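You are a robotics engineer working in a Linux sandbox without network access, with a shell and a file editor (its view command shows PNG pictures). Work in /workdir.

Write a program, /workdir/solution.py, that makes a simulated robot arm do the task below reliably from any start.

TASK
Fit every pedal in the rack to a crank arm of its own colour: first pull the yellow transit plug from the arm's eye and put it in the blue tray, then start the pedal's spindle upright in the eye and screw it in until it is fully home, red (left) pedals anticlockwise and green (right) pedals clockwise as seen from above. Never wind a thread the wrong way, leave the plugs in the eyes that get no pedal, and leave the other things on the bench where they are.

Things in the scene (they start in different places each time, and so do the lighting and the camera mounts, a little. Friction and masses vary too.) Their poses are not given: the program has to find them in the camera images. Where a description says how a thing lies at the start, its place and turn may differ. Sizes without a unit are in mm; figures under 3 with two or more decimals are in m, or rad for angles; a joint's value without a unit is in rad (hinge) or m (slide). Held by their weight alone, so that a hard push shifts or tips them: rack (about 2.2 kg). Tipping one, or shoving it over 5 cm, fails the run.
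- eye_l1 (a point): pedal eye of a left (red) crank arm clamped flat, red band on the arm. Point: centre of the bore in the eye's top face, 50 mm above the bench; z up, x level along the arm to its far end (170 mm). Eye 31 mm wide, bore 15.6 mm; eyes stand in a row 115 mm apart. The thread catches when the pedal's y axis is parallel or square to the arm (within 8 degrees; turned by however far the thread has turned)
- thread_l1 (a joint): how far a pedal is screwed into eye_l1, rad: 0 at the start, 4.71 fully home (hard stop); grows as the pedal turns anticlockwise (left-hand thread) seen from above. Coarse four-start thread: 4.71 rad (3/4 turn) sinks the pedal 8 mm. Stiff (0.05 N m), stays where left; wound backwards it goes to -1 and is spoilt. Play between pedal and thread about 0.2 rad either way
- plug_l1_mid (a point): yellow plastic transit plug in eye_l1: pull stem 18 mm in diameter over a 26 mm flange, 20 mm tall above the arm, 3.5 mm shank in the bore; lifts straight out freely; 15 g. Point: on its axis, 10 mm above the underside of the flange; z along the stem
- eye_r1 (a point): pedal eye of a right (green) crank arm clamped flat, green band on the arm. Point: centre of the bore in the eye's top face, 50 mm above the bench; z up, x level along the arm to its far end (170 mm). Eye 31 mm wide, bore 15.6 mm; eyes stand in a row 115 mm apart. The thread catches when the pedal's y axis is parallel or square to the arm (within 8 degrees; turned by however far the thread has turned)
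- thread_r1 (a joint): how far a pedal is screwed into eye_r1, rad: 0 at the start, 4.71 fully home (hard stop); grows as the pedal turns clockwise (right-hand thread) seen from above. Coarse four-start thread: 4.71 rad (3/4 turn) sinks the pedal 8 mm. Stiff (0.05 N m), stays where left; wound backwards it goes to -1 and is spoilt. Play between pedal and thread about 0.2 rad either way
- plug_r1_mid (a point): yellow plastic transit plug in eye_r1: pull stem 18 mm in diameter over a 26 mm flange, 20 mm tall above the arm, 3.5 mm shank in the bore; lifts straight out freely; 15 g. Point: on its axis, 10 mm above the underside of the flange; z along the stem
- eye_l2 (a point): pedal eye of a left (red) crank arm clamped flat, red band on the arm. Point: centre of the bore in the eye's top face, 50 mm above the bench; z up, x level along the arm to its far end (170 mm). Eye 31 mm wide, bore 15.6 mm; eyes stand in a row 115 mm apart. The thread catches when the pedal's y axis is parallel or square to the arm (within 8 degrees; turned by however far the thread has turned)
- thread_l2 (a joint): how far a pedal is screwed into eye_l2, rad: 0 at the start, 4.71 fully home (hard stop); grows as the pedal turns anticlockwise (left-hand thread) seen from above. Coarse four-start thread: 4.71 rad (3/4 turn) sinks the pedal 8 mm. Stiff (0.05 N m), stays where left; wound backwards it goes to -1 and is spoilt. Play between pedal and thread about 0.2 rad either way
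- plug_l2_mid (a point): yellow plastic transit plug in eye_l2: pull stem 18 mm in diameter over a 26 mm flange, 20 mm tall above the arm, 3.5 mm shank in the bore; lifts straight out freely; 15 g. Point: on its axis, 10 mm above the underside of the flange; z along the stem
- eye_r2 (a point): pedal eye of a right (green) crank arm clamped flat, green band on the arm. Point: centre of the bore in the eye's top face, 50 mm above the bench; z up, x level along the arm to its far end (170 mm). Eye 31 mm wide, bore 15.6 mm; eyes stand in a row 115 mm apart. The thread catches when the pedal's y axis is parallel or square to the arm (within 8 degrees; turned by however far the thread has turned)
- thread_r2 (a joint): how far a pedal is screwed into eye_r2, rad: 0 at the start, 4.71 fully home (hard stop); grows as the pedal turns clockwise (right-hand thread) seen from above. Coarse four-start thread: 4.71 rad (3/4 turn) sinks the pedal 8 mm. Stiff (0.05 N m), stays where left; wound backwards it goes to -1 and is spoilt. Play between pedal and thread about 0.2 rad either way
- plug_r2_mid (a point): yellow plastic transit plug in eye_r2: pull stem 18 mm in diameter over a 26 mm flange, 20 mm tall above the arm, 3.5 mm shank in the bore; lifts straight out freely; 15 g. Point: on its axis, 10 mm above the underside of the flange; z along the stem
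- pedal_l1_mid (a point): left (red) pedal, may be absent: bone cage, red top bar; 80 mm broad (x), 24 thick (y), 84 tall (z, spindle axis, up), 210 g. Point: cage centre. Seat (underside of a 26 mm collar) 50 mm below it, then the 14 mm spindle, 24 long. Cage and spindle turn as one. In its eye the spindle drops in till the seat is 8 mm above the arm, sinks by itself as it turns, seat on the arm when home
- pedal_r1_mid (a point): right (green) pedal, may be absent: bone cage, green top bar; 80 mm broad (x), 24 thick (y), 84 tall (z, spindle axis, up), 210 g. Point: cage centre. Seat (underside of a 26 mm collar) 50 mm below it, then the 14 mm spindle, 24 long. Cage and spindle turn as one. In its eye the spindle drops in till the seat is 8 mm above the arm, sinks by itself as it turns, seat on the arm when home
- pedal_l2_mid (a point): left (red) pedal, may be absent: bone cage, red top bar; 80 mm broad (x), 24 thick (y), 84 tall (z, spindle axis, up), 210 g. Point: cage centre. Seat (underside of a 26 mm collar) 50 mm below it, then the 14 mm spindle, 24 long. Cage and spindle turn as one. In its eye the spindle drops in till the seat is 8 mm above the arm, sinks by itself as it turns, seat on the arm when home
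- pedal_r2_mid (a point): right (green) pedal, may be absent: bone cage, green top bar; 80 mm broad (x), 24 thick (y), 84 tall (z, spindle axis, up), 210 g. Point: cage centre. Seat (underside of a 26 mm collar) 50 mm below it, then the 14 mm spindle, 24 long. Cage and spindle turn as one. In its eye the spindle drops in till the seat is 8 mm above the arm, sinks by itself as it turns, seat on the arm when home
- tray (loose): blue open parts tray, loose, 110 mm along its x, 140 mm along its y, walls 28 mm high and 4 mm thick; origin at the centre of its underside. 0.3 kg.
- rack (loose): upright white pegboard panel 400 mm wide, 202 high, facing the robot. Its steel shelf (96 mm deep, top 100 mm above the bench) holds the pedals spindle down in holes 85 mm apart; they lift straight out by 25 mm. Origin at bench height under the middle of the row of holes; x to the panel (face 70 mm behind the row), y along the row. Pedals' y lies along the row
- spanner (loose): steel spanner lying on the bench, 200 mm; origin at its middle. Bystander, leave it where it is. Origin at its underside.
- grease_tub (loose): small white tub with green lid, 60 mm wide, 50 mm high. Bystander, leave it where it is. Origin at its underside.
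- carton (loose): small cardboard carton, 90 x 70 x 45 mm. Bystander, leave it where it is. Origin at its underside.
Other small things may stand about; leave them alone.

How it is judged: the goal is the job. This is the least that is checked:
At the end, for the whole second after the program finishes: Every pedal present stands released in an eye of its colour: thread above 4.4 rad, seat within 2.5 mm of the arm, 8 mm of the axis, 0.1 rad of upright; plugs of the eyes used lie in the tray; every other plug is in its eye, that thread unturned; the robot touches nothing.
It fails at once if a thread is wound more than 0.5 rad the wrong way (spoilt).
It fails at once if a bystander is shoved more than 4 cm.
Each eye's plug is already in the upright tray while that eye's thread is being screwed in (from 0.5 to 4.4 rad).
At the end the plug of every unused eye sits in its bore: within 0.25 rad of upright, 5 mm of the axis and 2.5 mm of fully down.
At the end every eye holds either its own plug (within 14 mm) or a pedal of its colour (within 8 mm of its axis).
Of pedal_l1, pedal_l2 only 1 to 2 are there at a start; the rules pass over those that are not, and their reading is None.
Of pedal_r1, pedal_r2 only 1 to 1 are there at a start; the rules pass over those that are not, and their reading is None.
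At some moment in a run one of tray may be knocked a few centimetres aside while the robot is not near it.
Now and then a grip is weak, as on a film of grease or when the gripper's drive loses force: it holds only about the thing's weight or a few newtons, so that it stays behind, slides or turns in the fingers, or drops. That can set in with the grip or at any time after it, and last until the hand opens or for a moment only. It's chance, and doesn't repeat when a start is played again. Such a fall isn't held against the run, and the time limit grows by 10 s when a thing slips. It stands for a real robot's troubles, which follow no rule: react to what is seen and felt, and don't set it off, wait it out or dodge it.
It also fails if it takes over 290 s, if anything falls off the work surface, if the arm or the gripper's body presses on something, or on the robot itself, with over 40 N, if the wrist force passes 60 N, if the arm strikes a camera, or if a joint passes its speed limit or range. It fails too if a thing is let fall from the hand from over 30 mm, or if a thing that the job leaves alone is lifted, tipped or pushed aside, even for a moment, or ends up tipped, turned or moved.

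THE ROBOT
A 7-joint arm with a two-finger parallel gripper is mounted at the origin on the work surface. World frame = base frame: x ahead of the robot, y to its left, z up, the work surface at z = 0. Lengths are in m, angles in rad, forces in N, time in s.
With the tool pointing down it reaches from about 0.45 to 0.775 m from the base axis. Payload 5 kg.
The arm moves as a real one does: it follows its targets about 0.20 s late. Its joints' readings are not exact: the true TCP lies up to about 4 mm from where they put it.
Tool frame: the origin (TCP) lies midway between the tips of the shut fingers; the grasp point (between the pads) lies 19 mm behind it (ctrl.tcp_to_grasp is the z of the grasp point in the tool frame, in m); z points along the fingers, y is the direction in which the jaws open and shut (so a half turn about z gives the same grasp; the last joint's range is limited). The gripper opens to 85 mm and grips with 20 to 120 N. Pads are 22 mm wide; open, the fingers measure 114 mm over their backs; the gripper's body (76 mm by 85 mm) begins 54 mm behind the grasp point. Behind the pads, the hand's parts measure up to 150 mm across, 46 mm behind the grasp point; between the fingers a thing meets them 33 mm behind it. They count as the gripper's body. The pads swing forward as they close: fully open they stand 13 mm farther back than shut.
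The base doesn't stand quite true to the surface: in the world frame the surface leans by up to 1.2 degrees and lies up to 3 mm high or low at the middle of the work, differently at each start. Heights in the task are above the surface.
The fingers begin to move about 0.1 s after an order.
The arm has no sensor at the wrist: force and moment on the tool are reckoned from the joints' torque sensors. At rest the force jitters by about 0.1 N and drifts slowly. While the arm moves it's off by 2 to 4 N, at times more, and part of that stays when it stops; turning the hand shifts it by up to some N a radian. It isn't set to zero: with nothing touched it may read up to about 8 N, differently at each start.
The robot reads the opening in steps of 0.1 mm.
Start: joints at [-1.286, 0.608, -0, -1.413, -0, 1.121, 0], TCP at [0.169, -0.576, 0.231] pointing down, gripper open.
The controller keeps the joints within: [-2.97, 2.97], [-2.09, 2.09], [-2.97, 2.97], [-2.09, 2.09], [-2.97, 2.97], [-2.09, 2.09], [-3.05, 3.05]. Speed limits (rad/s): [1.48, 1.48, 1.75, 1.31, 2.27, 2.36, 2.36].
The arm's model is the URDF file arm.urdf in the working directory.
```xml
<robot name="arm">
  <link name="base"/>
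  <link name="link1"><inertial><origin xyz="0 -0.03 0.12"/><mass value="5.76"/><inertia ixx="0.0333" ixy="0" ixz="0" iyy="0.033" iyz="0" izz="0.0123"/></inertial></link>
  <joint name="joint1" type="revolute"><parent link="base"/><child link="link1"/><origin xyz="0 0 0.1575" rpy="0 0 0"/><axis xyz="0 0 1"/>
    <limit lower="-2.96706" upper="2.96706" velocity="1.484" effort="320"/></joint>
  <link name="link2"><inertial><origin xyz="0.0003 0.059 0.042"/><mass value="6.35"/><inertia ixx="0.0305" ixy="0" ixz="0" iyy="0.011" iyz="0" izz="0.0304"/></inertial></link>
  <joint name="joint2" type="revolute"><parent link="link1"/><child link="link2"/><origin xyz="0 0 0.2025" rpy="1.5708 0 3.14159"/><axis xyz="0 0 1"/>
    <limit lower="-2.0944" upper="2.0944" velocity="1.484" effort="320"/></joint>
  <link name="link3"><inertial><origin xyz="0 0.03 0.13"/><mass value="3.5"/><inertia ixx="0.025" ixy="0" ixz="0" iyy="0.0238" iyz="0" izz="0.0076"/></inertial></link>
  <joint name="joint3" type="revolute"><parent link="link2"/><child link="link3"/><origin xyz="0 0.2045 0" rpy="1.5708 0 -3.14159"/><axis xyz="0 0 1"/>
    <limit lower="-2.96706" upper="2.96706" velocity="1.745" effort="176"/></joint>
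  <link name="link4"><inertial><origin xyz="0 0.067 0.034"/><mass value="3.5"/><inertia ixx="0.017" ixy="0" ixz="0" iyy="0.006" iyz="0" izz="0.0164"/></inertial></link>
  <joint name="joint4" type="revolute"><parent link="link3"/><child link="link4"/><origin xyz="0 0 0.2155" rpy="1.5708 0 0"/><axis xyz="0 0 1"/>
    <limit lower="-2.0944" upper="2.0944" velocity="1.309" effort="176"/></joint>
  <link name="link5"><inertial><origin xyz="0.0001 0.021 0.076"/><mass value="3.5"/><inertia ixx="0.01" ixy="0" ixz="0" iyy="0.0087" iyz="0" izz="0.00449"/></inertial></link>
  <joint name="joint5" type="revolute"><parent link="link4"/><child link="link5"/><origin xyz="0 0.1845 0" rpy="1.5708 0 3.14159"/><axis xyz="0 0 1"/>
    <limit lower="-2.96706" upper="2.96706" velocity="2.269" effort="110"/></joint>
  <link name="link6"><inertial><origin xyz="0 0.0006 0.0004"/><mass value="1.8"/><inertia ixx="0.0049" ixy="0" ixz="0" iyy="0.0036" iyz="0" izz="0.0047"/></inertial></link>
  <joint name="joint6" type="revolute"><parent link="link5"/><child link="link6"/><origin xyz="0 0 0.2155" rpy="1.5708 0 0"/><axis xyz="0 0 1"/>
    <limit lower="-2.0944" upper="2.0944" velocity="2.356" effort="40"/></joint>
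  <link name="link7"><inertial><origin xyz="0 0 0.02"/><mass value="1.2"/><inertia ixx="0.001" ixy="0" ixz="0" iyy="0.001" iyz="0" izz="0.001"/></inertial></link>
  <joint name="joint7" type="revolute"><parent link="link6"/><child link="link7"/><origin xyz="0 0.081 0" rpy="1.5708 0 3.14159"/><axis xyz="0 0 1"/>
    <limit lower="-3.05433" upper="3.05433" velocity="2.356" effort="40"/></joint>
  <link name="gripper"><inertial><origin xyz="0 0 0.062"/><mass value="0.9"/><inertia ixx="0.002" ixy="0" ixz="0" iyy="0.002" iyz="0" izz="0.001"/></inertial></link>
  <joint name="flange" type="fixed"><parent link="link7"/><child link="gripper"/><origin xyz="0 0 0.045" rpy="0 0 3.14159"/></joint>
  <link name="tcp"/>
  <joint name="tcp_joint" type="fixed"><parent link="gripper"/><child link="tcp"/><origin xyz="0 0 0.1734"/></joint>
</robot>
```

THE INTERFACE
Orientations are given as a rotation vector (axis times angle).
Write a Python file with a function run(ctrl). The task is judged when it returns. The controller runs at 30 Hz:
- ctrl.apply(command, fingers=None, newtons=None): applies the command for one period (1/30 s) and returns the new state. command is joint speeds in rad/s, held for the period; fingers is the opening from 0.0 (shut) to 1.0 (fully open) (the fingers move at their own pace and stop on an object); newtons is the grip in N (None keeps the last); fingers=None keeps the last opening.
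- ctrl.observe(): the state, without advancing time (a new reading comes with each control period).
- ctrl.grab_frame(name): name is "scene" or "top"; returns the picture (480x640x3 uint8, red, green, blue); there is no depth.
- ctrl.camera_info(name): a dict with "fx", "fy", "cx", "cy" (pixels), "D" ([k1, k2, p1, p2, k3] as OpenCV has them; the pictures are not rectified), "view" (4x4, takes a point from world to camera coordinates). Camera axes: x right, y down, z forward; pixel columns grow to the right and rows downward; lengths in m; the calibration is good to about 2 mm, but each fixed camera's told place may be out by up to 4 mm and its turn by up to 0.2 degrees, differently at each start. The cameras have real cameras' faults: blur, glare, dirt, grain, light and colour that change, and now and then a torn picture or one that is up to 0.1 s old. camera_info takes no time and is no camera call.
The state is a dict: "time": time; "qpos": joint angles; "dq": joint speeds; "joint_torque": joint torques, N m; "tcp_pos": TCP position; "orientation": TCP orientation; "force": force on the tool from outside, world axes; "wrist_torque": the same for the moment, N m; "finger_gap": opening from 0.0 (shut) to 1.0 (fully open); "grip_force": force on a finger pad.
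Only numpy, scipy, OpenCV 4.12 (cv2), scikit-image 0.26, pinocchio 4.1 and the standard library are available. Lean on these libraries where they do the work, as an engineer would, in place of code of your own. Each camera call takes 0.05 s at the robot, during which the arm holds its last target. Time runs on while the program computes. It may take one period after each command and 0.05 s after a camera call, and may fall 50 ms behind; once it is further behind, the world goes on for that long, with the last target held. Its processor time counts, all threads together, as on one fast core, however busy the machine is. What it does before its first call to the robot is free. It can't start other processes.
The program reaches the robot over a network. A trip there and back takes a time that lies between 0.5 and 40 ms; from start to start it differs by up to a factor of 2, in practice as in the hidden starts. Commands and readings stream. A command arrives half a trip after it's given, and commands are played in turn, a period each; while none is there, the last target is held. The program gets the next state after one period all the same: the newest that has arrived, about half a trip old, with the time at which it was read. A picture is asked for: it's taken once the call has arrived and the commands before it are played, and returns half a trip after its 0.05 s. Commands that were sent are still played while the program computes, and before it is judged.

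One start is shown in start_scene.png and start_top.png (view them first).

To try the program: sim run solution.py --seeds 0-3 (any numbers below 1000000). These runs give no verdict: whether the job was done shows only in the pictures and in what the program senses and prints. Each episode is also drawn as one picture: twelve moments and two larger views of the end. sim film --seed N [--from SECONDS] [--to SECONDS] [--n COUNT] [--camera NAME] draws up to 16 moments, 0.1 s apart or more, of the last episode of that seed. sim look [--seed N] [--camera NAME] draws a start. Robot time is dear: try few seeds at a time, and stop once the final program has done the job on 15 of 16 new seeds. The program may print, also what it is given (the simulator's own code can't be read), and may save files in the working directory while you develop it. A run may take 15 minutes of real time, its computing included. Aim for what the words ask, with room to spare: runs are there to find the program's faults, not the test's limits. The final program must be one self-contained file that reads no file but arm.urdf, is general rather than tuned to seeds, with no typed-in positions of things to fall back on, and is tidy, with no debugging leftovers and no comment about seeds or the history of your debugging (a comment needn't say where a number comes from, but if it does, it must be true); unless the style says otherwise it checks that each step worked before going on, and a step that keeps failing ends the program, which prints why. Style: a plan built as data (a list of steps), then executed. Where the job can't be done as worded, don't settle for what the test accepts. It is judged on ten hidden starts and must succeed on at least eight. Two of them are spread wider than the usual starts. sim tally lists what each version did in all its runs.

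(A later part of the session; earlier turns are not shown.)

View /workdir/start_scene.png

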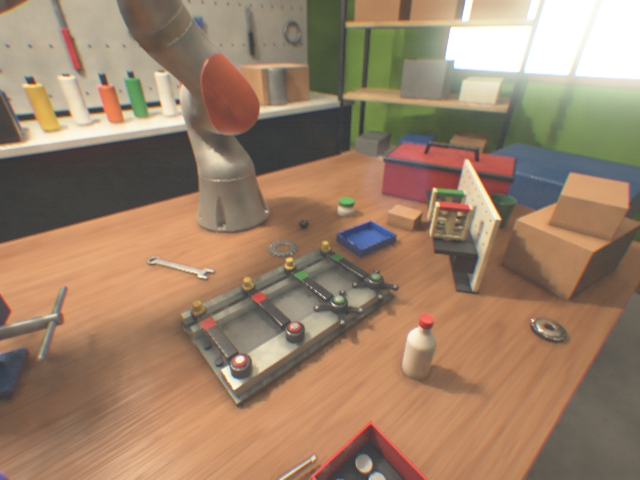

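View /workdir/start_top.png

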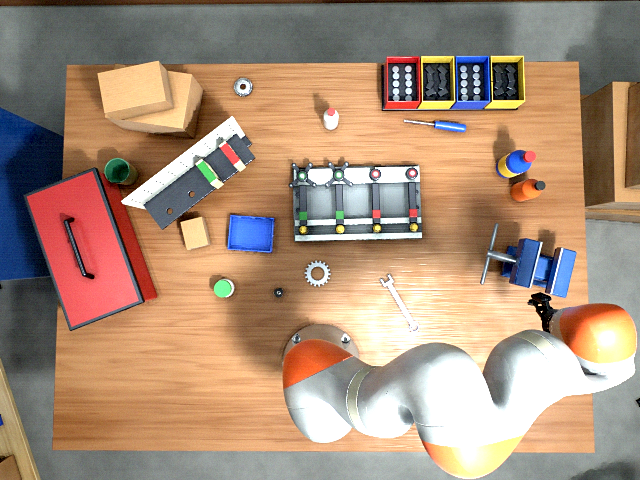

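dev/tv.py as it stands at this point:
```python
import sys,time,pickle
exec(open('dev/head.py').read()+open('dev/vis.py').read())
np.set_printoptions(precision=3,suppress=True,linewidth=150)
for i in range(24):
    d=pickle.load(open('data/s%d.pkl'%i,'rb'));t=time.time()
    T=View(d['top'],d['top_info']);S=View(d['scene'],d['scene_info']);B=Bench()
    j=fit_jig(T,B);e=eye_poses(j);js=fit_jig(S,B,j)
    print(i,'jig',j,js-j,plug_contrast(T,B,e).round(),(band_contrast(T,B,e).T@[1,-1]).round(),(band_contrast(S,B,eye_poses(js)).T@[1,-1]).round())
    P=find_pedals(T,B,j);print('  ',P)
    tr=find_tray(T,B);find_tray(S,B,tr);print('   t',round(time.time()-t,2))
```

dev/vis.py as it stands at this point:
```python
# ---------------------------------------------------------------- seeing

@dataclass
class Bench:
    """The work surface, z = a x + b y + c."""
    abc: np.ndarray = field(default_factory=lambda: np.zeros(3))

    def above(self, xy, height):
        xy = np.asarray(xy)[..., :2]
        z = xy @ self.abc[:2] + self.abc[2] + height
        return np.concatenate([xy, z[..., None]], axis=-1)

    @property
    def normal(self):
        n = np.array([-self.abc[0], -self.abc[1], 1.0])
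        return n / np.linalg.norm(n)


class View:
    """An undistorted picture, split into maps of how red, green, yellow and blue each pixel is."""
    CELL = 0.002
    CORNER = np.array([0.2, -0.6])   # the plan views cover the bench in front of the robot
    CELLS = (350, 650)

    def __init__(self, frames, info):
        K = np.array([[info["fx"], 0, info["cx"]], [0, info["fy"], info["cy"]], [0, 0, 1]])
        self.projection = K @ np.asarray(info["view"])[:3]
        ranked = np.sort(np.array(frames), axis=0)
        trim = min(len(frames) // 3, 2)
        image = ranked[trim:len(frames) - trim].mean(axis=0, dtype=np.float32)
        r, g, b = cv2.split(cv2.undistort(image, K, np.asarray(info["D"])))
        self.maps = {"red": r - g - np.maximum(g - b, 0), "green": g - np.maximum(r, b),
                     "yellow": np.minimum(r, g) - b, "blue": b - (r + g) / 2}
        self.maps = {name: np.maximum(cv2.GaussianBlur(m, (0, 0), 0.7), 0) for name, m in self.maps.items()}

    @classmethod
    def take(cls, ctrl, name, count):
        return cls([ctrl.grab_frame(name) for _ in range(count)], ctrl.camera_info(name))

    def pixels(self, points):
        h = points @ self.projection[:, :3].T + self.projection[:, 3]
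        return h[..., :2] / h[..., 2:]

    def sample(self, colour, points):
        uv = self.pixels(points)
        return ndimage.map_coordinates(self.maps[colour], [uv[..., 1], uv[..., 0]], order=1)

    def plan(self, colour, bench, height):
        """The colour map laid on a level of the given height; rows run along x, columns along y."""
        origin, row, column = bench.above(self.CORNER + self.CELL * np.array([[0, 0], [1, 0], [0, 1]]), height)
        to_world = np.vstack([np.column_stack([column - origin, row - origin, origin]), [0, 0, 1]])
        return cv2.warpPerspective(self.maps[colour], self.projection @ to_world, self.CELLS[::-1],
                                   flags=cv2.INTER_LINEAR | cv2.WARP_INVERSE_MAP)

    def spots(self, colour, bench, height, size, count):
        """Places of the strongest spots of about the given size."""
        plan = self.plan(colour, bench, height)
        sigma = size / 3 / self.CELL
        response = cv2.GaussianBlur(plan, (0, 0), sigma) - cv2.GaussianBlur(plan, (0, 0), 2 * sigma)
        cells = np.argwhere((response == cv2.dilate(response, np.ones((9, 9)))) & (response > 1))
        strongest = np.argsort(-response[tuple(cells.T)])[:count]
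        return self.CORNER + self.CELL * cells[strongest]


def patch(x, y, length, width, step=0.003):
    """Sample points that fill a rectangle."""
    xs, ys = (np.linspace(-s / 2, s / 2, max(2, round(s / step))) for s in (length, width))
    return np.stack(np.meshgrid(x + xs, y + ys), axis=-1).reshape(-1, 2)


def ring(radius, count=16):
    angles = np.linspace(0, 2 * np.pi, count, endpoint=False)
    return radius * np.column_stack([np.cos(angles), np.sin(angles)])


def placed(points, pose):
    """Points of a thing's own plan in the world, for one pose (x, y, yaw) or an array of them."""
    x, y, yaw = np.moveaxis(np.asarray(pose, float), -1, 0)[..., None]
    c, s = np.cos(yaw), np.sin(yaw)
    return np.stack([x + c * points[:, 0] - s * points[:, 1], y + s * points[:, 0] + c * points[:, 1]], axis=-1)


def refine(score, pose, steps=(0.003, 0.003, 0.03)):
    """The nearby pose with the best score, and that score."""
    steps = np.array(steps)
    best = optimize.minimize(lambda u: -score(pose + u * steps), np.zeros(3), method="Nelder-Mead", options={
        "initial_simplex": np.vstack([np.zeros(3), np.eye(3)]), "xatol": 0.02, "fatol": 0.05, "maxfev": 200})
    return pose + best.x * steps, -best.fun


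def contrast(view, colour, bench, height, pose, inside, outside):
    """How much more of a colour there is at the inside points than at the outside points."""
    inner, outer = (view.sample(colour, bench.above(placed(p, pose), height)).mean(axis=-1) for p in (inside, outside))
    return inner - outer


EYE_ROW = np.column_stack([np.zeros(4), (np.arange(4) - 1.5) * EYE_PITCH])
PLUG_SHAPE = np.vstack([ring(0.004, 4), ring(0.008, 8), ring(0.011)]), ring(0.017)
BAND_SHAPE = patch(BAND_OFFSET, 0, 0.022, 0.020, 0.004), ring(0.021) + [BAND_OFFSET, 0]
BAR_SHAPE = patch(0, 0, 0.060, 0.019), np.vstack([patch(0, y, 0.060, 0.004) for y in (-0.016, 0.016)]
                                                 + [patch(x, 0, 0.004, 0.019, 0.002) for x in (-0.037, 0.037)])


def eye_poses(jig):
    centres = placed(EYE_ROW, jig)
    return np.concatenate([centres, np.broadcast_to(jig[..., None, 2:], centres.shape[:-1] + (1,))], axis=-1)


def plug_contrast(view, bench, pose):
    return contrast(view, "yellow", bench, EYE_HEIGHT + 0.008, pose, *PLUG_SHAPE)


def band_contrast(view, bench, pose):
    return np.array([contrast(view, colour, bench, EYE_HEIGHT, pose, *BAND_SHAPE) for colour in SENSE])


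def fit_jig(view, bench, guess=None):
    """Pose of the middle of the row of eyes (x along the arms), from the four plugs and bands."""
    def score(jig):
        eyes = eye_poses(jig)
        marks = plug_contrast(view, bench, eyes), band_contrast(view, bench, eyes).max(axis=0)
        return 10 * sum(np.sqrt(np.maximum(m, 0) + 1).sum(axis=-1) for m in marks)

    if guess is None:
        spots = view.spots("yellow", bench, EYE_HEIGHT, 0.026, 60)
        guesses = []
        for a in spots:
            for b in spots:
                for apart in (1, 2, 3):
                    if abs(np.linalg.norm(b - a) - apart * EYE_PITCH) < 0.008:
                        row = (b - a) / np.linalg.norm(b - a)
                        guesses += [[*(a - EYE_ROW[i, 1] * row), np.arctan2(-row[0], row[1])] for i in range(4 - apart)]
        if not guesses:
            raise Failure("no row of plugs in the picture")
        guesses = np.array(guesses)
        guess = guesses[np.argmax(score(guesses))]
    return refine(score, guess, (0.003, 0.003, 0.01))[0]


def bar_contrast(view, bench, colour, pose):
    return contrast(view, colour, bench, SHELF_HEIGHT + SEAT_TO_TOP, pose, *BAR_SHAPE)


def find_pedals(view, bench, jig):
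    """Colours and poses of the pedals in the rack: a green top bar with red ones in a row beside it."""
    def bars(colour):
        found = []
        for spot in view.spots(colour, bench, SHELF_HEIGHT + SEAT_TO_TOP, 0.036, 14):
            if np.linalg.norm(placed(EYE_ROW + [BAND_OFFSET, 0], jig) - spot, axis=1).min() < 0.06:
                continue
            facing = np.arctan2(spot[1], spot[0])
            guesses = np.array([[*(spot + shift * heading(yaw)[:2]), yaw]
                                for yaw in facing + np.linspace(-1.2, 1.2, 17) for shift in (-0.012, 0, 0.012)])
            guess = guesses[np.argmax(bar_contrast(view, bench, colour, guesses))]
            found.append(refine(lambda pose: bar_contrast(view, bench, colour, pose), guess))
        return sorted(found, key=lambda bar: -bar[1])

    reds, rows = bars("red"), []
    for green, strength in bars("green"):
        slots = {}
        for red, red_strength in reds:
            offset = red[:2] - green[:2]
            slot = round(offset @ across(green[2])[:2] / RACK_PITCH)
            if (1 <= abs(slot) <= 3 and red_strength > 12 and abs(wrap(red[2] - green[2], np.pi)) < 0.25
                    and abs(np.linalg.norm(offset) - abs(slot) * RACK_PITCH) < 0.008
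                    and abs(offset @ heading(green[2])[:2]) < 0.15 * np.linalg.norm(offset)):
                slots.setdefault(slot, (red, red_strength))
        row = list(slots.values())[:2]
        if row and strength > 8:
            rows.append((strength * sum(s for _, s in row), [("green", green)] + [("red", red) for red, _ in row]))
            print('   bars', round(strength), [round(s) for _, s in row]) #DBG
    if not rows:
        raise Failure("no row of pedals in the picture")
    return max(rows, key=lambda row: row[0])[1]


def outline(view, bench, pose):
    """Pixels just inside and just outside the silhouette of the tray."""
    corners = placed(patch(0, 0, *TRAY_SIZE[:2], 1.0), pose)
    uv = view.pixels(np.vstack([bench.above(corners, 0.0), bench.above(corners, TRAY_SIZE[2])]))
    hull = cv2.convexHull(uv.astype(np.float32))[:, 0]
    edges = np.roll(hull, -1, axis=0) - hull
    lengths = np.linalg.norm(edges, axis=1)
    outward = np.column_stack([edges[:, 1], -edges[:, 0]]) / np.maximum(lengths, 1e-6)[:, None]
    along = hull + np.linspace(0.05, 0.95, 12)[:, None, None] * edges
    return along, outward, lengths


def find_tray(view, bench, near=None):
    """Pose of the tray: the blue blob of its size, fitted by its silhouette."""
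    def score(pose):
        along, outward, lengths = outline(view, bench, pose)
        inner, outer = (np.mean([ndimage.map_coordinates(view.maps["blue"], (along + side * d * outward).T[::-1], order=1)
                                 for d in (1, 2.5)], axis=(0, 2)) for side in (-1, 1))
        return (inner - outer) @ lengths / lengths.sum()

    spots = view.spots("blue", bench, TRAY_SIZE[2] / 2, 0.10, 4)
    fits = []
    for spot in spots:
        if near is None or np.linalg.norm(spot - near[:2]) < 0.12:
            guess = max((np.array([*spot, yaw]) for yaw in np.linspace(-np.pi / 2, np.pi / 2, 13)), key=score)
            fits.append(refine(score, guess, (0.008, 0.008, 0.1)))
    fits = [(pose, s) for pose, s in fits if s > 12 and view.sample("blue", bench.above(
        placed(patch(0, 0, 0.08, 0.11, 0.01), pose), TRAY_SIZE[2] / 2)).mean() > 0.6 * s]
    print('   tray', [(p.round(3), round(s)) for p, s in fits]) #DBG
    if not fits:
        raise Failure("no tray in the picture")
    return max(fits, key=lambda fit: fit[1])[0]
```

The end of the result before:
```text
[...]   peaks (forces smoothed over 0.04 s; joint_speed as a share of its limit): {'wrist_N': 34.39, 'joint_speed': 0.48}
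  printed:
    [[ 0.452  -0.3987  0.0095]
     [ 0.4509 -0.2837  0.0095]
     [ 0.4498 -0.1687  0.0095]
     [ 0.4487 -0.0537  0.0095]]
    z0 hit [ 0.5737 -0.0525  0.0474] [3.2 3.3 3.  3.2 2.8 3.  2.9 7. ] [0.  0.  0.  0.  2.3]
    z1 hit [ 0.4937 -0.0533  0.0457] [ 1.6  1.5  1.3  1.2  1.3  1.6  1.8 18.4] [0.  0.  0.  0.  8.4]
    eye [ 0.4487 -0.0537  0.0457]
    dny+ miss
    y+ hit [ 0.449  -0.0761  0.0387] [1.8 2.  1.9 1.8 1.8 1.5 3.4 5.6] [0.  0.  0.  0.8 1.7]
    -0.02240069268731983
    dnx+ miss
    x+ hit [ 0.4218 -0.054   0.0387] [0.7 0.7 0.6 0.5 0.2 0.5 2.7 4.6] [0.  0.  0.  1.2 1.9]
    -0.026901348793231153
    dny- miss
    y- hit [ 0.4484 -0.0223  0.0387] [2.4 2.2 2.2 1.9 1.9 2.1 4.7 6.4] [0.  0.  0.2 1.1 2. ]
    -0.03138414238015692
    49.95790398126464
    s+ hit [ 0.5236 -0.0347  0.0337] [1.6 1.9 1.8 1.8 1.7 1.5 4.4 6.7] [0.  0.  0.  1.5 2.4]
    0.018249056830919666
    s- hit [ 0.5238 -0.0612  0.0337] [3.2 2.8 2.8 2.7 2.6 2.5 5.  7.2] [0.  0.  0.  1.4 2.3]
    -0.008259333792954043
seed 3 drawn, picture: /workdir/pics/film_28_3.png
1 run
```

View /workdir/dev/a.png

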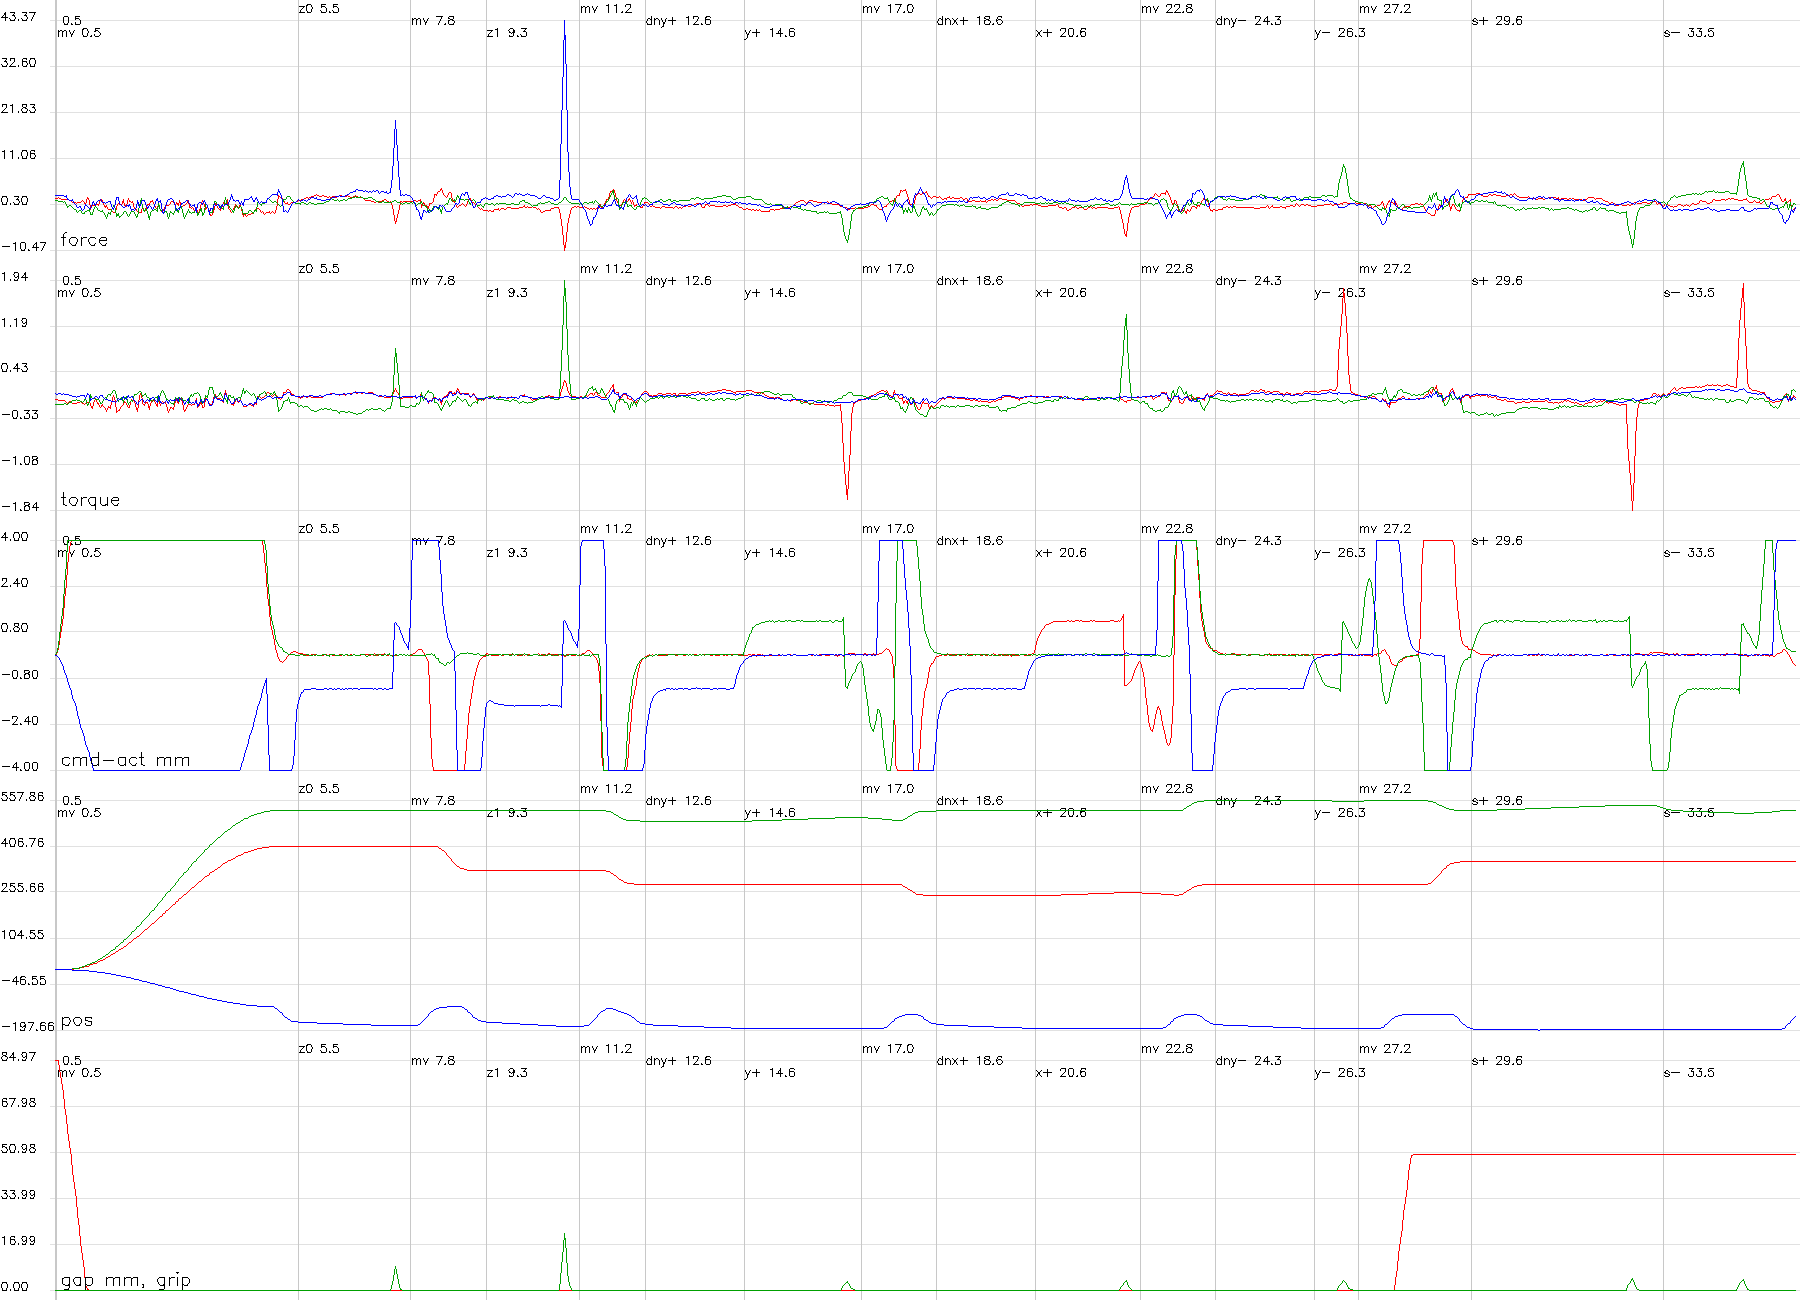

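```bash
cd /workdir; python3 - <<'E'
s=open('dev/vis.py').read()
a=s.index('def find_pedals');
s=s[:a]+'''def find_pedals(view, bench, jig):
    """Colours and poses of the pedals in the rack: a green top bar with red ones in a row beside it."""
    def fit(colour, guesses):
        guess = guesses[np.argmax(bar_contrast(view, bench, colour, guesses))]
        return refine(lambda pose: bar_contrast(view, bench, colour, pose), guess)

    rows = []
    for spot in view.spots("green", bench, SHELF_HEIGHT + SEAT_TO_TOP, 0.036, 10):
        if np.linalg.norm(placed(EYE_ROW + [BAND_OFFSET, 0], jig) - spot, axis=1).min() < 0.06:
            continue
        yaws = np.arctan2(spot[1], spot[0]) + np.linspace(-1.2, 1.2, 17)
        green, strength = fit("green", np.array([[*(spot + shift * heading(yaw)[:2]), yaw]
                                                 for yaw in yaws for shift in (-0.012, 0, 0.012)]))
        if strength < 8:
            continue
        reds = []
        for slot in (-3, -2, -1, 1, 2, 3):
            guesses = np.array([[*(green[:2] + slot * RACK_PITCH * across(yaw)[:2]), yaw]
                                for yaw in green[2] + np.linspace(-0.1, 0.1, 11)])
            red, red_strength = fit("red", guesses)
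            offset = red[:2] - green[:2]
            if (red_strength > 12 and abs(wrap(red[2] - green[2], np.pi)) < 0.25
                    and abs(np.linalg.norm(offset) - abs(slot) * RACK_PITCH) < 0.007
                    and abs(offset @ heading(red[2] / 2 + green[2] / 2)[:2]) < 0.12 * np.linalg.norm(offset)):
                reds.append((red_strength, slot, red))
        reds.sort(key=lambda red: -red[0])
        print('   bars', round(strength), [(round(r[0]),r[1]) for r in reds]) #DBG
        if len(reds) > 1 and (reds[1][0] < 0.2 * reds[0][0] or abs(reds[1][1] - reds[0][1]) > 3):
            del reds[1:]
        if reds:
            rows.append((strength * reds[0][0], [("green", green)] + [("red", red[2]) for red in reds[:2]]))
    if not rows:
        raise Failure("no row of pedals in the picture")
    return max(rows, key=lambda row: row[0])[1]


def find_tray(view, bench, near=None):
    """Pose of the tray: the one whose silhouette covers the most blue and the least else."""
    corners = patch(0, 0, *TRAY_SIZE[:2], 1.0)
    floor = patch(0, 0, 0.08, 0.11, 0.01)

    def fit(spot):
        level = np.percentile(view.sample("blue", bench.above(spot + ring(0.03), TRAY_SIZE[2] / 2)), 70)
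        u, v = view.pixels(bench.above(spot, 0.0)).round().astype(int) - 70
        window = np.minimum(view.maps["blue"][max(v, 0):v + 140, max(u, 0):u + 140], 0.6 * level)
        if level < 15 or window.shape != (140, 140):
            return None, 0.0
        blue = cv2.resize(window / (0.6 * level), None, fx=3, fy=3)

        def overlap(pose):
            xy = placed(corners, pose)
            uv = view.pixels(np.vstack([bench.above(xy, 0.0), bench.above(xy, TRAY_SIZE[2])])) - [u, v]
            mask = np.zeros(blue.shape, np.uint8)
            cv2.fillConvexPoly(mask, cv2.convexHull(((3 * uv + 1) * 16).astype(np.int32)), 1, shift=4)
            area = cv2.countNonZero(mask)
            return 200 * cv2.mean(blue, mask)[0] * area / (area + total + 1e-9)

        total = blue.sum()
        middle = np.array(ndimage.center_of_mass(blue))[::-1] / 3 + [u, v]
        spot = view.locate(middle, bench, TRAY_SIZE[2] / 2)
        guess = max((np.array([*spot, yaw]) for yaw in np.linspace(-np.pi / 2, np.pi / 2, 13)), key=overlap)
        return refine(overlap, guess, (0.006, 0.006, 0.1))

    spots = view.spots("blue", bench, TRAY_SIZE[2] / 2, 0.10, 4)
    fits = [fit(spot) for spot in spots if near is None or np.linalg.norm(spot - near[:2]) < 0.13]
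    print('   tray', [(p.round(3), round(s)) for p, s in fits if s]) #DBG
    pose, overlap = max(fits, key=lambda found: found[1], default=(None, 0.0))
    if overlap < 70:
        raise Failure("no tray in the picture")
    return pose


'''
s=s.replace('''    def sample(self''','''    def locate(self, pixel, bench, height):
        """The place (x, y) at the given height above the bench that a pixel shows."""
        origin, along_x, along_y = bench.above([[0, 0], [1, 0], [0, 1]], height)
        to_world = np.vstack([np.column_stack([along_x - origin, along_y - origin, origin]), [0, 0, 1]])
        h = np.linalg.solve(self.projection @ to_world, [*pixel, 1])
        return h[:2] / h[2]

    def sample(self''')
s=s.replace("    floor = patch(0, 0, 0.08, 0.11, 0.01)\n","")
open('dev/vis.py','w').write(s)
E
python3 dev/tv.py | grep -v -e jig -e green
```

```text
   bars 93 [(93, 1)]
   bars 20 [(24, 3)]
   bars 10 [(18, -3)]
   bars 8 []
   tray [(array([0.419, 0.027, 1.166]), 77), (array([ 0.603, -0.273, -0.059]), 28), (array([ 0.294, -0.692, -0.294]), 70), (array([ 0.91 , -0.493,  1.542]), 46)]
   tray [(array([ 0.406,  0.04 , -0.116]), 91)]
   t 0.53
   bars 31 []
   bars 84 [(133, 2)]
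   bars 14 []
   bars 11 []
   tray [(array([0.428, 0.137, 1.443]), 71), (array([ 0.898, -0.482,  1.564]), 46), (array([ 0.28 , -0.698, -0.288]), 70)]
   tray [(array([0.429, 0.13 , 0.274]), 84)]
   t 0.51
   bars 38 []
   bars 85 [(138, -1), (100, 2)]
   bars 13 []
   bars 9 []
   bars 9 []
   tray [(array([ 0.466,  0.033, -0.285]), 94), (array([ 0.772, -0.459,  1.123]), 24), (array([ 0.305, -0.662, -0.566]), 67)]
   tray [(array([ 0.455,  0.039, -0.292]), 86)]
   t 0.49
   bars 24 []
   bars 50 [(74, -2), (44, 1)]
   bars 14 []
   bars 11 []
   bars 10 []
   tray [(array([0.461, 0.156, 0.215]), 93), (array([ 0.913, -0.499, -1.599]), 65), (array([ 0.288, -0.702, -0.275]), 69)]
   tray [(array([0.457, 0.16 , 0.329]), 87)]
   t 0.52
   bars 43 []
   bars 83 [(134, 1)]
   bars 22 []
   bars 13 [(31, 3)]
   bars 9 []
   tray [(array([ 0.437,  0.087, -0.119]), 96), (array([ 0.284, -0.706, -0.271]), 74), (array([ 0.889, -0.494,  1.578]), 57), (array([ 0.904, -0.498, -1.593]), 57)]
   tray [(array([ 0.424,  0.101, -0.081]), 85)]
   t 0.51
   bars 82 [(104, 1), (88, 3)]
   bars 11 []
   bars 9 []
   tray [(array([ 0.451,  0.089, -0.235]), 72), (array([ 0.297, -0.669, -0.424]), 66), (array([ 0.873, -0.497,  0.407]), 33), (array([ 0.614, -0.368, -0.296]), 30)]
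   tray [(array([ 0.447,  0.092, -0.222]), 85)]
   t 0.45
   bars 43 []
   bars 79 [(147, 1)]
   bars 16 [(15, 2)]
   bars 8 [(14, 3)]
   tray [(array([0.421, 0.065, 0.097]), 89), (array([ 0.673, -0.323, -1.595]), 17), (array([ 0.285, -0.711, -0.288]), 71)]
   tray [(array([0.413, 0.077, 0.207]), 83)]
   t 0.5
   bars 39 []
   bars 79 [(104, 2), (101, 1)]
   bars 18 []
   bars 12 []
   bars 10 []
   tray [(array([ 0.419,  0.178, -0.038]), 96), (array([ 0.874, -0.506,  0.467]), 44), (array([ 0.288, -0.703, -0.302]), 71), (array([ 0.907, -0.494,  1.566]), 53)]
   tray [(array([0.412, 0.189, 0.019]), 89)]
   t 0.5
   bars 26 []
   bars 62 [(115, -2), (34, 3)]
   bars 14 []
   tray [(array([ 0.444,  0.204, -0.02 ]), 92), (array([ 0.775, -0.448,  1.141]), 29), (array([ 0.282, -0.71 , -0.305]), 73)]
   tray [(array([0.447, 0.202, 0.121]), 86)]
   t 0.4
   bars 28 [(70, -3), (38, -1)]
   bars 17 []
   bars 9 []
   bars 9 []
   tray [(array([0.477, 0.037, 0.085]), 81), (array([ 0.307, -0.676, -0.484]), 66), (array([ 0.91 , -0.493,  1.551]), 51)]
   tray [(array([0.462, 0.04 , 0.231]), 84)]
   t 0.48
   bars 95 [(118, -1)]
   bars 24 []
   bars 14 [(22, 3), (15, 2)]
   bars 13 []
   bars 9 []
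   tray [(array([0.428, 0.135, 0.226]), 88), (array([ 0.872, -0.496,  0.391]), 42), (array([ 0.282, -0.704, -0.305]), 72)]
   tray [(array([0.421, 0.142, 0.275]), 88)]
   t 0.55
   bars 39 [(48, 1)]
   bars 14 []
   bars 16 []
   tray [(array([0.38 , 0.205, 0.14 ]), 80), (array([ 0.913, -0.496, -1.576]), 42), (array([ 0.298, -0.674, -0.506]), 67)]
   tray [(array([0.382, 0.202, 0.284]), 86)]
   t 0.35
   bars 33 []
   bars 86 [(105, -2), (105, -1), (41, 3)]
   bars 22 []
   bars 16 []
   tray [(array([0.445, 0.091, 0.067]), 92), (array([ 0.873, -0.516, -0.019]), 39), (array([ 0.881, -0.518,  0.005]), 38), (array([ 0.291, -0.665, -0.262]), 70)]
   tray [(array([0.443, 0.085, 0.131]), 89)]
   t 0.47
   bars 30 []
   bars 62 [(101, -1), (12, 3)]
   bars 11 []
   bars 11 []
   tray [(array([0.411, 0.128, 0.259]), 89), (array([ 0.93 , -0.511, -0.041]), 35), (array([ 0.296, -0.692, -0.301]), 69)]
   tray [(array([0.391, 0.128, 0.581]), 82)]
   t 0.54
   bars 44 []
   bars 81 [(111, -1)]
   bars 17 [(18, 1), (15, 2)]
   bars 10 []
   tray [(array([ 0.424,  0.124, -1.55 ]), 72), (array([ 0.675, -0.31 ,  1.378]), 16), (array([ 0.289, -0.695, -0.294]), 68), (array([ 0.882, -0.518,  0.25 ]), 46)]
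   tray [(array([0.398, 0.106, 0.716]), 75)]
   t 0.5
   bars 39 []
   bars 77 [(120, 1), (106, -1)]
   bars 18 []
   bars 13 []
   tray [(array([ 0.429,  0.021, -0.141]), 95), (array([ 0.808, -0.396,  1.054]), 21), (array([ 0.291, -0.695, -0.282]), 75), (array([ 0.904, -0.489,  1.583]), 48)]
   tray [(array([ 0.432,  0.016, -0.123]), 93)]
   t 0.44
   bars 42 []
   bars 93 [(136, 3)]
   bars 21 []
   bars 9 []
   bars 9 []
   tray [(array([0.398, 0.179, 0.279]), 95), (array([ 0.929, -0.52 , -0.018]), 48), (array([ 0.909, -0.502, -1.598]), 50), (array([ 0.288, -0.674, -0.263]), 65)]
   tray [(array([0.401, 0.185, 0.353]), 88)]
   t 0.53
   bars 97 [(124, -1), (120, 1)]
   bars 11 []
   bars 10 []
   bars 9 []
   bars 13 []
   bars 13 []
   tray [(array([ 0.486,  0.126, -1.7  ]), 72), (array([ 0.284, -0.698, -0.286]), 72), (array([ 0.612, -0.325,  1.956]), 32), (array([ 0.896, -0.486,  1.576]), 48)]
   tray []
Traceback (most recent call last):
  File "/workdir/dev/tv.py", line 10, in <module>
    tr=find_tray(T,B);find_tray(S,B,tr);print('   t',round(time.time()-t,2))
                      ~~~~~~~~~^^^^^^^^
  File "<string>", line 272, in find_tray
Failure: no tray in the picture
```

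```bash
cd /workdir; cat > dev/tv2.py <<'E'
import sys,time,pickle
exec(open('dev/head.py').read()+open('dev/vis.py').read())
R=[[],[],[],[]]
for i in (0,1,5,8,12,13,14,17):
    d=pickle.load(open('data/s%d.pkl'%i,'rb'))
    T=View(d['top'],d['top_info']);S=View(d['scene'],d['scene_info']);B=Bench()
    tr=find_tray(T,B,np.array([.43,.12]))
    for k,(V,n) in enumerate(((T,'top'),(S,'scene'))):
        u,v=V.pixels(B.above(tr,0.)).astype(int)-55
        R[2*k].append(np.median(d[n],0).astype('uint8')[v:v+110,u:u+110,::-1])
        R[2*k+1].append(cv2.cvtColor(np.clip(V.maps['blue'][v:v+110,u:u+110]*2,0,255).astype('uint8'),8))
cv2.imwrite('dev/a.png',cv2.resize(np.vstack([np.hstack(r) for r in R]),None,fx=2,fy=2))
E
python3 dev/tv2.py >/dev/null
```

View /workdir/dev/a.png

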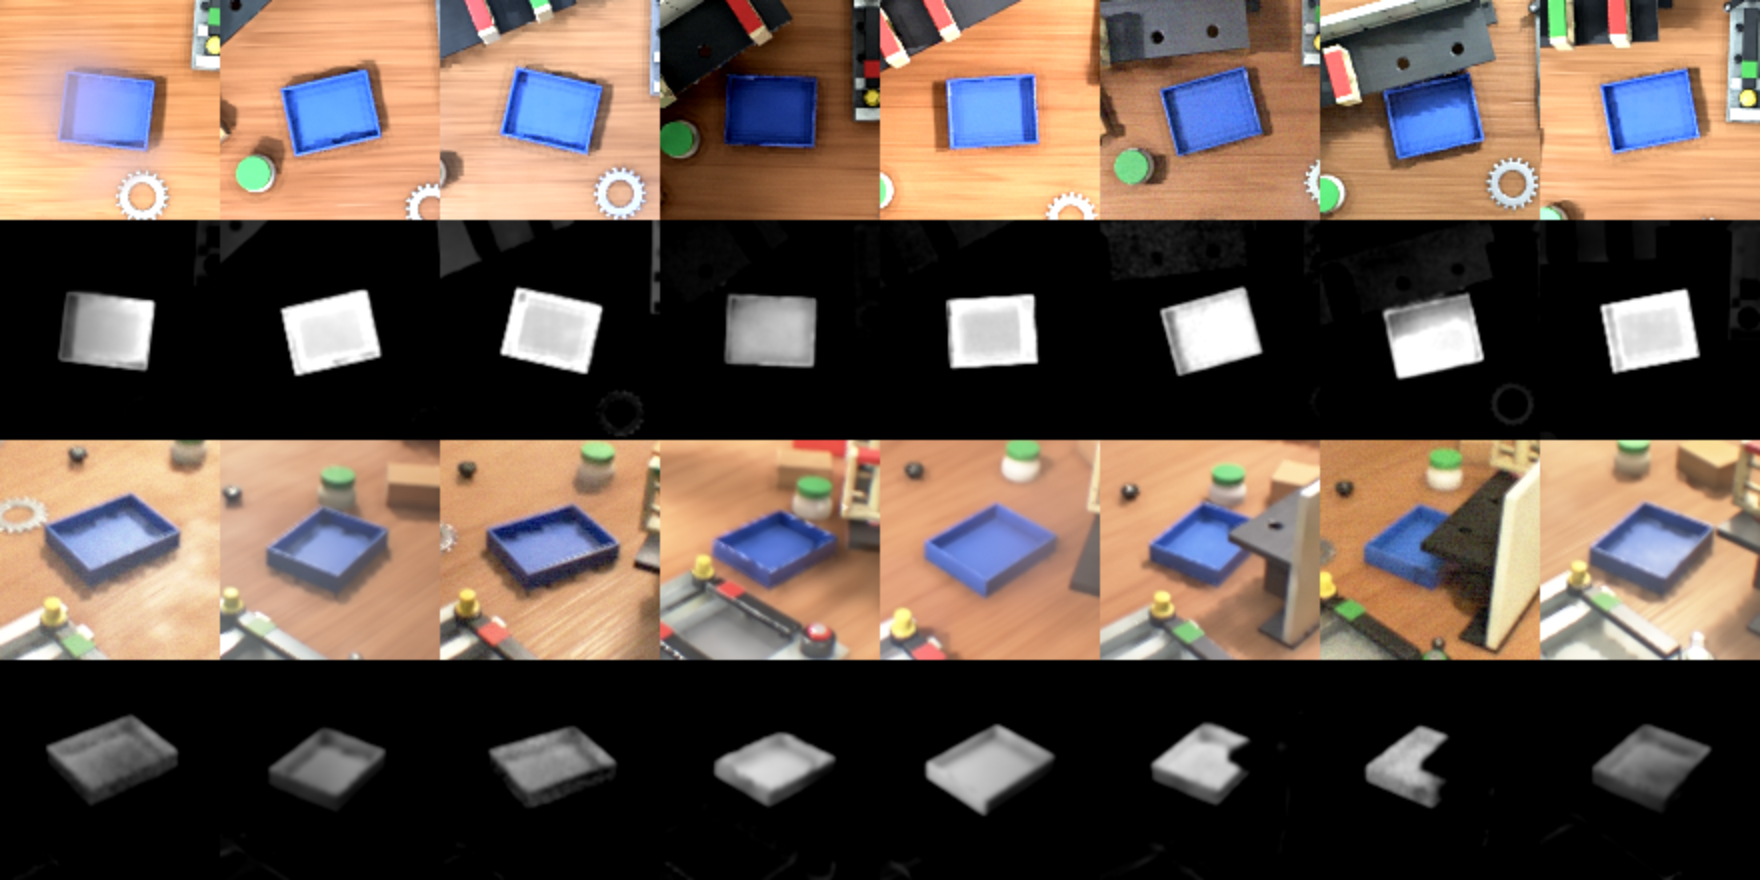

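```bash
cd /workdir; python3 - <<'E'
s=open('dev/vis.py').read()
a=s.index('def find_tray');
s=s[:a]+'''def find_tray(view, bench):
    """Pose of the tray: the blue thing whose outline best matches its rim."""
    def rim(margin):
        half = TRAY_SIZE[:2] / 2 + margin
        along = np.linspace(-0.85, 0.85, 12)
        sides = [np.column_stack([np.full(12, side), along]) for side in (-1, 1)]
        return np.vstack(sides + [side[:, ::-1] for side in sides]) * half

    inside, outside = (np.vstack([rim(side * 0.003), rim(side * 0.008)]) for side in (-1, 1))

    def blues(pose):
        return [view.sample("blue", bench.above(placed(p, pose), 0.7 * TRAY_SIZE[2])) for p in (inside, outside)]

    def score(pose):
        inner, outer = blues(pose)
        return 100 * np.mean((inner - outer) / (inner + outer + 20), axis=-1)

    fits = []
    for spot in view.spots("blue", bench, TRAY_SIZE[2] / 2, 0.10, 4):
        guesses = np.array([[*xy, yaw] for xy in spot + patch(0, 0, 0.04, 0.04, 0.008)
                            for yaw in np.linspace(-np.pi / 2, np.pi / 2, 19)])
        fits.append(refine(score, guesses[np.argmax(score(guesses))], (0.004, 0.004, 0.06)))
    print('   tray', [(p.round(3), round(s)) for p, s in fits]) #DBG
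    pose, quality = max(fits, key=lambda fit: fit[1], default=(None, 0.0))
    if quality < 30:
        raise Failure("no tray in the picture")
    return pose


'''
a=s.index('    def locate');b=s.index('    def sample')
s=s[:a]+s[b:]
s=s.replace('''def find_pedals''','''def bar_strength(view, bench, colour, pose):
    """A strict contrast that only a whole bar passes: its palest third against the more coloured flank."""
    def mean(points):
        return view.sample(colour, bench.above(placed(points, pose), SHELF_HEIGHT + SEAT_TO_TOP)).mean()

    return (min(mean(patch(x, 0, 0.016, 0.012)) for x in (-0.019, 0, 0.019))
            - max(mean(patch(0, y, 0.060, 0.006)) for y in (-0.022, 0.022)))


def find_pedals''')
s=s.replace('''        return refine(lambda pose: bar_contrast(view, bench, colour, pose), guess)
''','''        pose = refine(lambda pose: bar_contrast(view, bench, colour, pose), guess)[0]
        return pose, bar_strength(view, bench, colour, pose)
''')
open('dev/vis.py','w').write(s)
E
sed -i 's/;find_tray(S,B,tr)//' dev/tv.py; python3 dev/tv.py | grep -v -e jig -e green -e ' t '
```

```text
   bars 111 [(108, 1)]
   tray [(array([ 0.42 ,  0.034, -0.123]), 72), (array([ 0.734, -0.368, -0.639]), 8), (array([ 0.326, -0.619,  1.266]), 34), (array([ 0.857, -0.492,  1.566]), 27)]
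   bars 98 [(152, 2)]
   tray [(array([0.427, 0.137, 0.203]), 80), (array([ 0.872, -0.48 , -1.607]), 54), (array([ 0.314, -0.632,  1.158]), 33), (array([ 0.748, -0.315, -1.576]), 10)]
   bars 15 []
   bars 101 [(158, -1), (113, 2)]
   tray [(array([ 0.466,  0.034, -0.291]), 80), (array([ 0.748, -0.458, -0.089]), 13), (array([ 0.881, -0.5  ,  0.4  ]), 19), (array([ 0.331, -0.62 ,  1.25 ]), 34)]
   bars 55 [(84, -2), (44, 1)]
   tray [(array([0.461, 0.156, 0.215]), 80), (array([ 0.775, -0.312,  0.062]), 21), (array([ 0.886, -0.512, -0.01 ]), 30), (array([ 0.321, -0.624,  1.278]), 35)]
   bars 11 []
   bars 97 [(156, 1)]
   bars 14 []
   tray [(array([ 0.437,  0.087, -0.121]), 80), (array([ 0.322, -0.624,  1.247]), 28), (array([ 0.776, -0.348,  0.024]), 18), (array([ 0.852, -0.494,  1.554]), 24)]
   bars 97 [(121, 1), (100, 3)]
   tray [(array([ 0.451,  0.089, -0.235]), 78), (array([ 0.312, -0.637,  1.564]), 40), (array([ 0.872, -0.492, -1.604]), 56), (array([ 0.716, -0.377, -0.128]), 19)]
   bars 91 [(174, 1)]
   bars 10 []
   tray [(array([0.421, 0.065, 0.101]), 81), (array([ 0.775, -0.347, -0.007]), 19), (array([ 0.325, -0.627,  1.216]), 29), (array([ 0.866, -0.509, -0.01 ]), 21)]
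   bars 93 [(122, 2), (117, 1)]
   bars 9 []
   tray [(array([ 0.419,  0.178, -0.037]), 79), (array([ 0.73 , -0.371, -0.668]), 7), (array([ 0.326, -0.621,  1.295]), 36), (array([ 0.884, -0.509,  0.018]), 31)]
   bars 71 [(135, -2)]
   bars 15 []
   tray [(array([ 0.444,  0.205, -0.015]), 72), (array([ 0.752, -0.448, -0.425]), 16), (array([ 0.323, -0.628,  1.273]), 29), (array([ 0.855, -0.497,  1.534]), 21)]
   bars 29 [(77, -3), (43, -1)]
   tray [(array([0.477, 0.037, 0.079]), 79), (array([ 0.331, -0.625,  1.232]), 27), (array([ 0.847, -0.49 ,  1.513]), 28), (array([ 0.738, -0.273, -0.04 ]), 6)]
   bars 110 [(142, -1)]
   bars 8 []
   tray [(array([0.429, 0.135, 0.222]), 81), (array([ 0.722, -0.352,  1.377]), 10), (array([ 0.853, -0.491, -1.572]), 30), (array([ 0.323, -0.62 ,  1.22 ]), 29)]
   bars 43 [(53, 1)]
   bars 18 []
   tray [(array([0.38 , 0.205, 0.141]), 75), (array([ 0.916, -0.529, -1.552]), 21), (array([ 0.317, -0.626,  1.357]), 25), (array([ 0.754, -0.327, -0.357]), 4)]
   bars 97 [(122, -2), (120, -1), (41, 3)]
   bars 13 []
   bars 8 []
   tray [(array([0.445, 0.091, 0.064]), 83), (array([ 0.795, -0.306, -0.482]), 6), (array([ 0.85 , -0.495, -1.583]), 28), (array([ 0.314, -0.624,  1.255]), 22)]
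   bars 68 [(118, -1)]
   tray [(array([0.411, 0.128, 0.264]), 78), (array([ 0.756, -0.367, -0.178]), 7), (array([ 0.918, -0.531, -1.638]), 16), (array([ 0.32 , -0.62 ,  1.323]), 31)]
   bars 95 [(127, -1)]
   bars 12 []
   bars 8 []
   tray [(array([0.417, 0.12 , 0.24 ]), 71), (array([ 0.723, -0.302,  1.084]), 10), (array([ 0.324, -0.623,  1.234]), 29), (array([ 0.863, -0.507, -0.024]), 28)]
   bars 88 [(139, 1), (121, -1)]
   bars 9 []
   tray [(array([ 0.43 ,  0.021, -0.143]), 82), (array([ 0.784, -0.354, -1.508]), 8), (array([ 0.326, -0.615,  1.218]), 31), (array([ 0.885, -0.549,  0.168]), 17)]
   bars 107 [(157, 3)]
   bars 12 []
   tray [(array([0.399, 0.179, 0.281]), 83), (array([ 0.764, -0.317, -0.389]), 6), (array([ 0.848, -0.5  , -1.588]), 27), (array([ 0.298, -0.58 ,  1.242]), 21)]
   bars 112 [(146, -1), (138, 1)]
   tray [(array([0.486, 0.126, 0.207]), 82), (array([ 0.307, -0.637,  1.621]), 37), (array([ 0.741, -0.393, -0.328]), 7), (array([ 0.858, -0.502,  0.004]), 31)]
   bars 77 [(92, 1), (90, 2)]
   bars 16 []
   bars 9 []
   tray [(array([0.44 , 0.104, 0.024]), 84), (array([ 0.315, -0.635, -1.61 ]), 37), (array([ 0.74 , -0.352,  1.006]), 10), (array([ 0.88 , -0.492, -1.601]), 54)]
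   bars 76 [(168, -3)]
   bars 12 []
   tray [(array([ 0.412,  0.177, -0.285]), 79), (array([ 0.757, -0.327,  0.155]), 6), (array([ 0.849, -0.486,  1.549]), 25), (array([ 0.311, -0.598, -0.352]), 18)]
   bars 90 [(155, -1), (134, -3)]
   bars 8 []
   bars 9 []
   tray [(array([0.447, 0.039, 0.065]), 78), (array([ 0.881, -0.504,  1.58 ]), 53), (array([ 0.782, -0.428,  0.028]), 22), (array([ 0.313, -0.6  , -0.368]), 20)]
   bars 8 []
   bars 91 [(144, 1)]
   bars 10 []
   tray [(array([ 0.41 ,  0.189, -0.27 ]), 78), (array([ 0.759, -0.334, -1.398]), 7), (array([ 0.321, -0.623,  1.323]), 37), (array([ 0.91 , -0.509, -1.073]), 13)]
   bars 11 []
   bars 97 [(137, 2)]
   bars 9 []
   tray [(array([0.368, 0.245, 0.052]), 80), (array([ 0.754, -0.316,  0.031]), 8), (array([ 0.864, -0.51 , -0.022]), 30), (array([ 0.322, -0.626,  1.285]), 33)]
   bars 11 []
   bars 73 [(129, -3)]
   bars 16 []
   tray [(array([ 0.465,  0.047, -0.011]), 80), (array([ 0.761, -0.408, -0.301]), 18), (array([ 0.303, -0.609, -0.258]), 26), (array([ 0.89 , -0.563,  0.142]), 15)]
```

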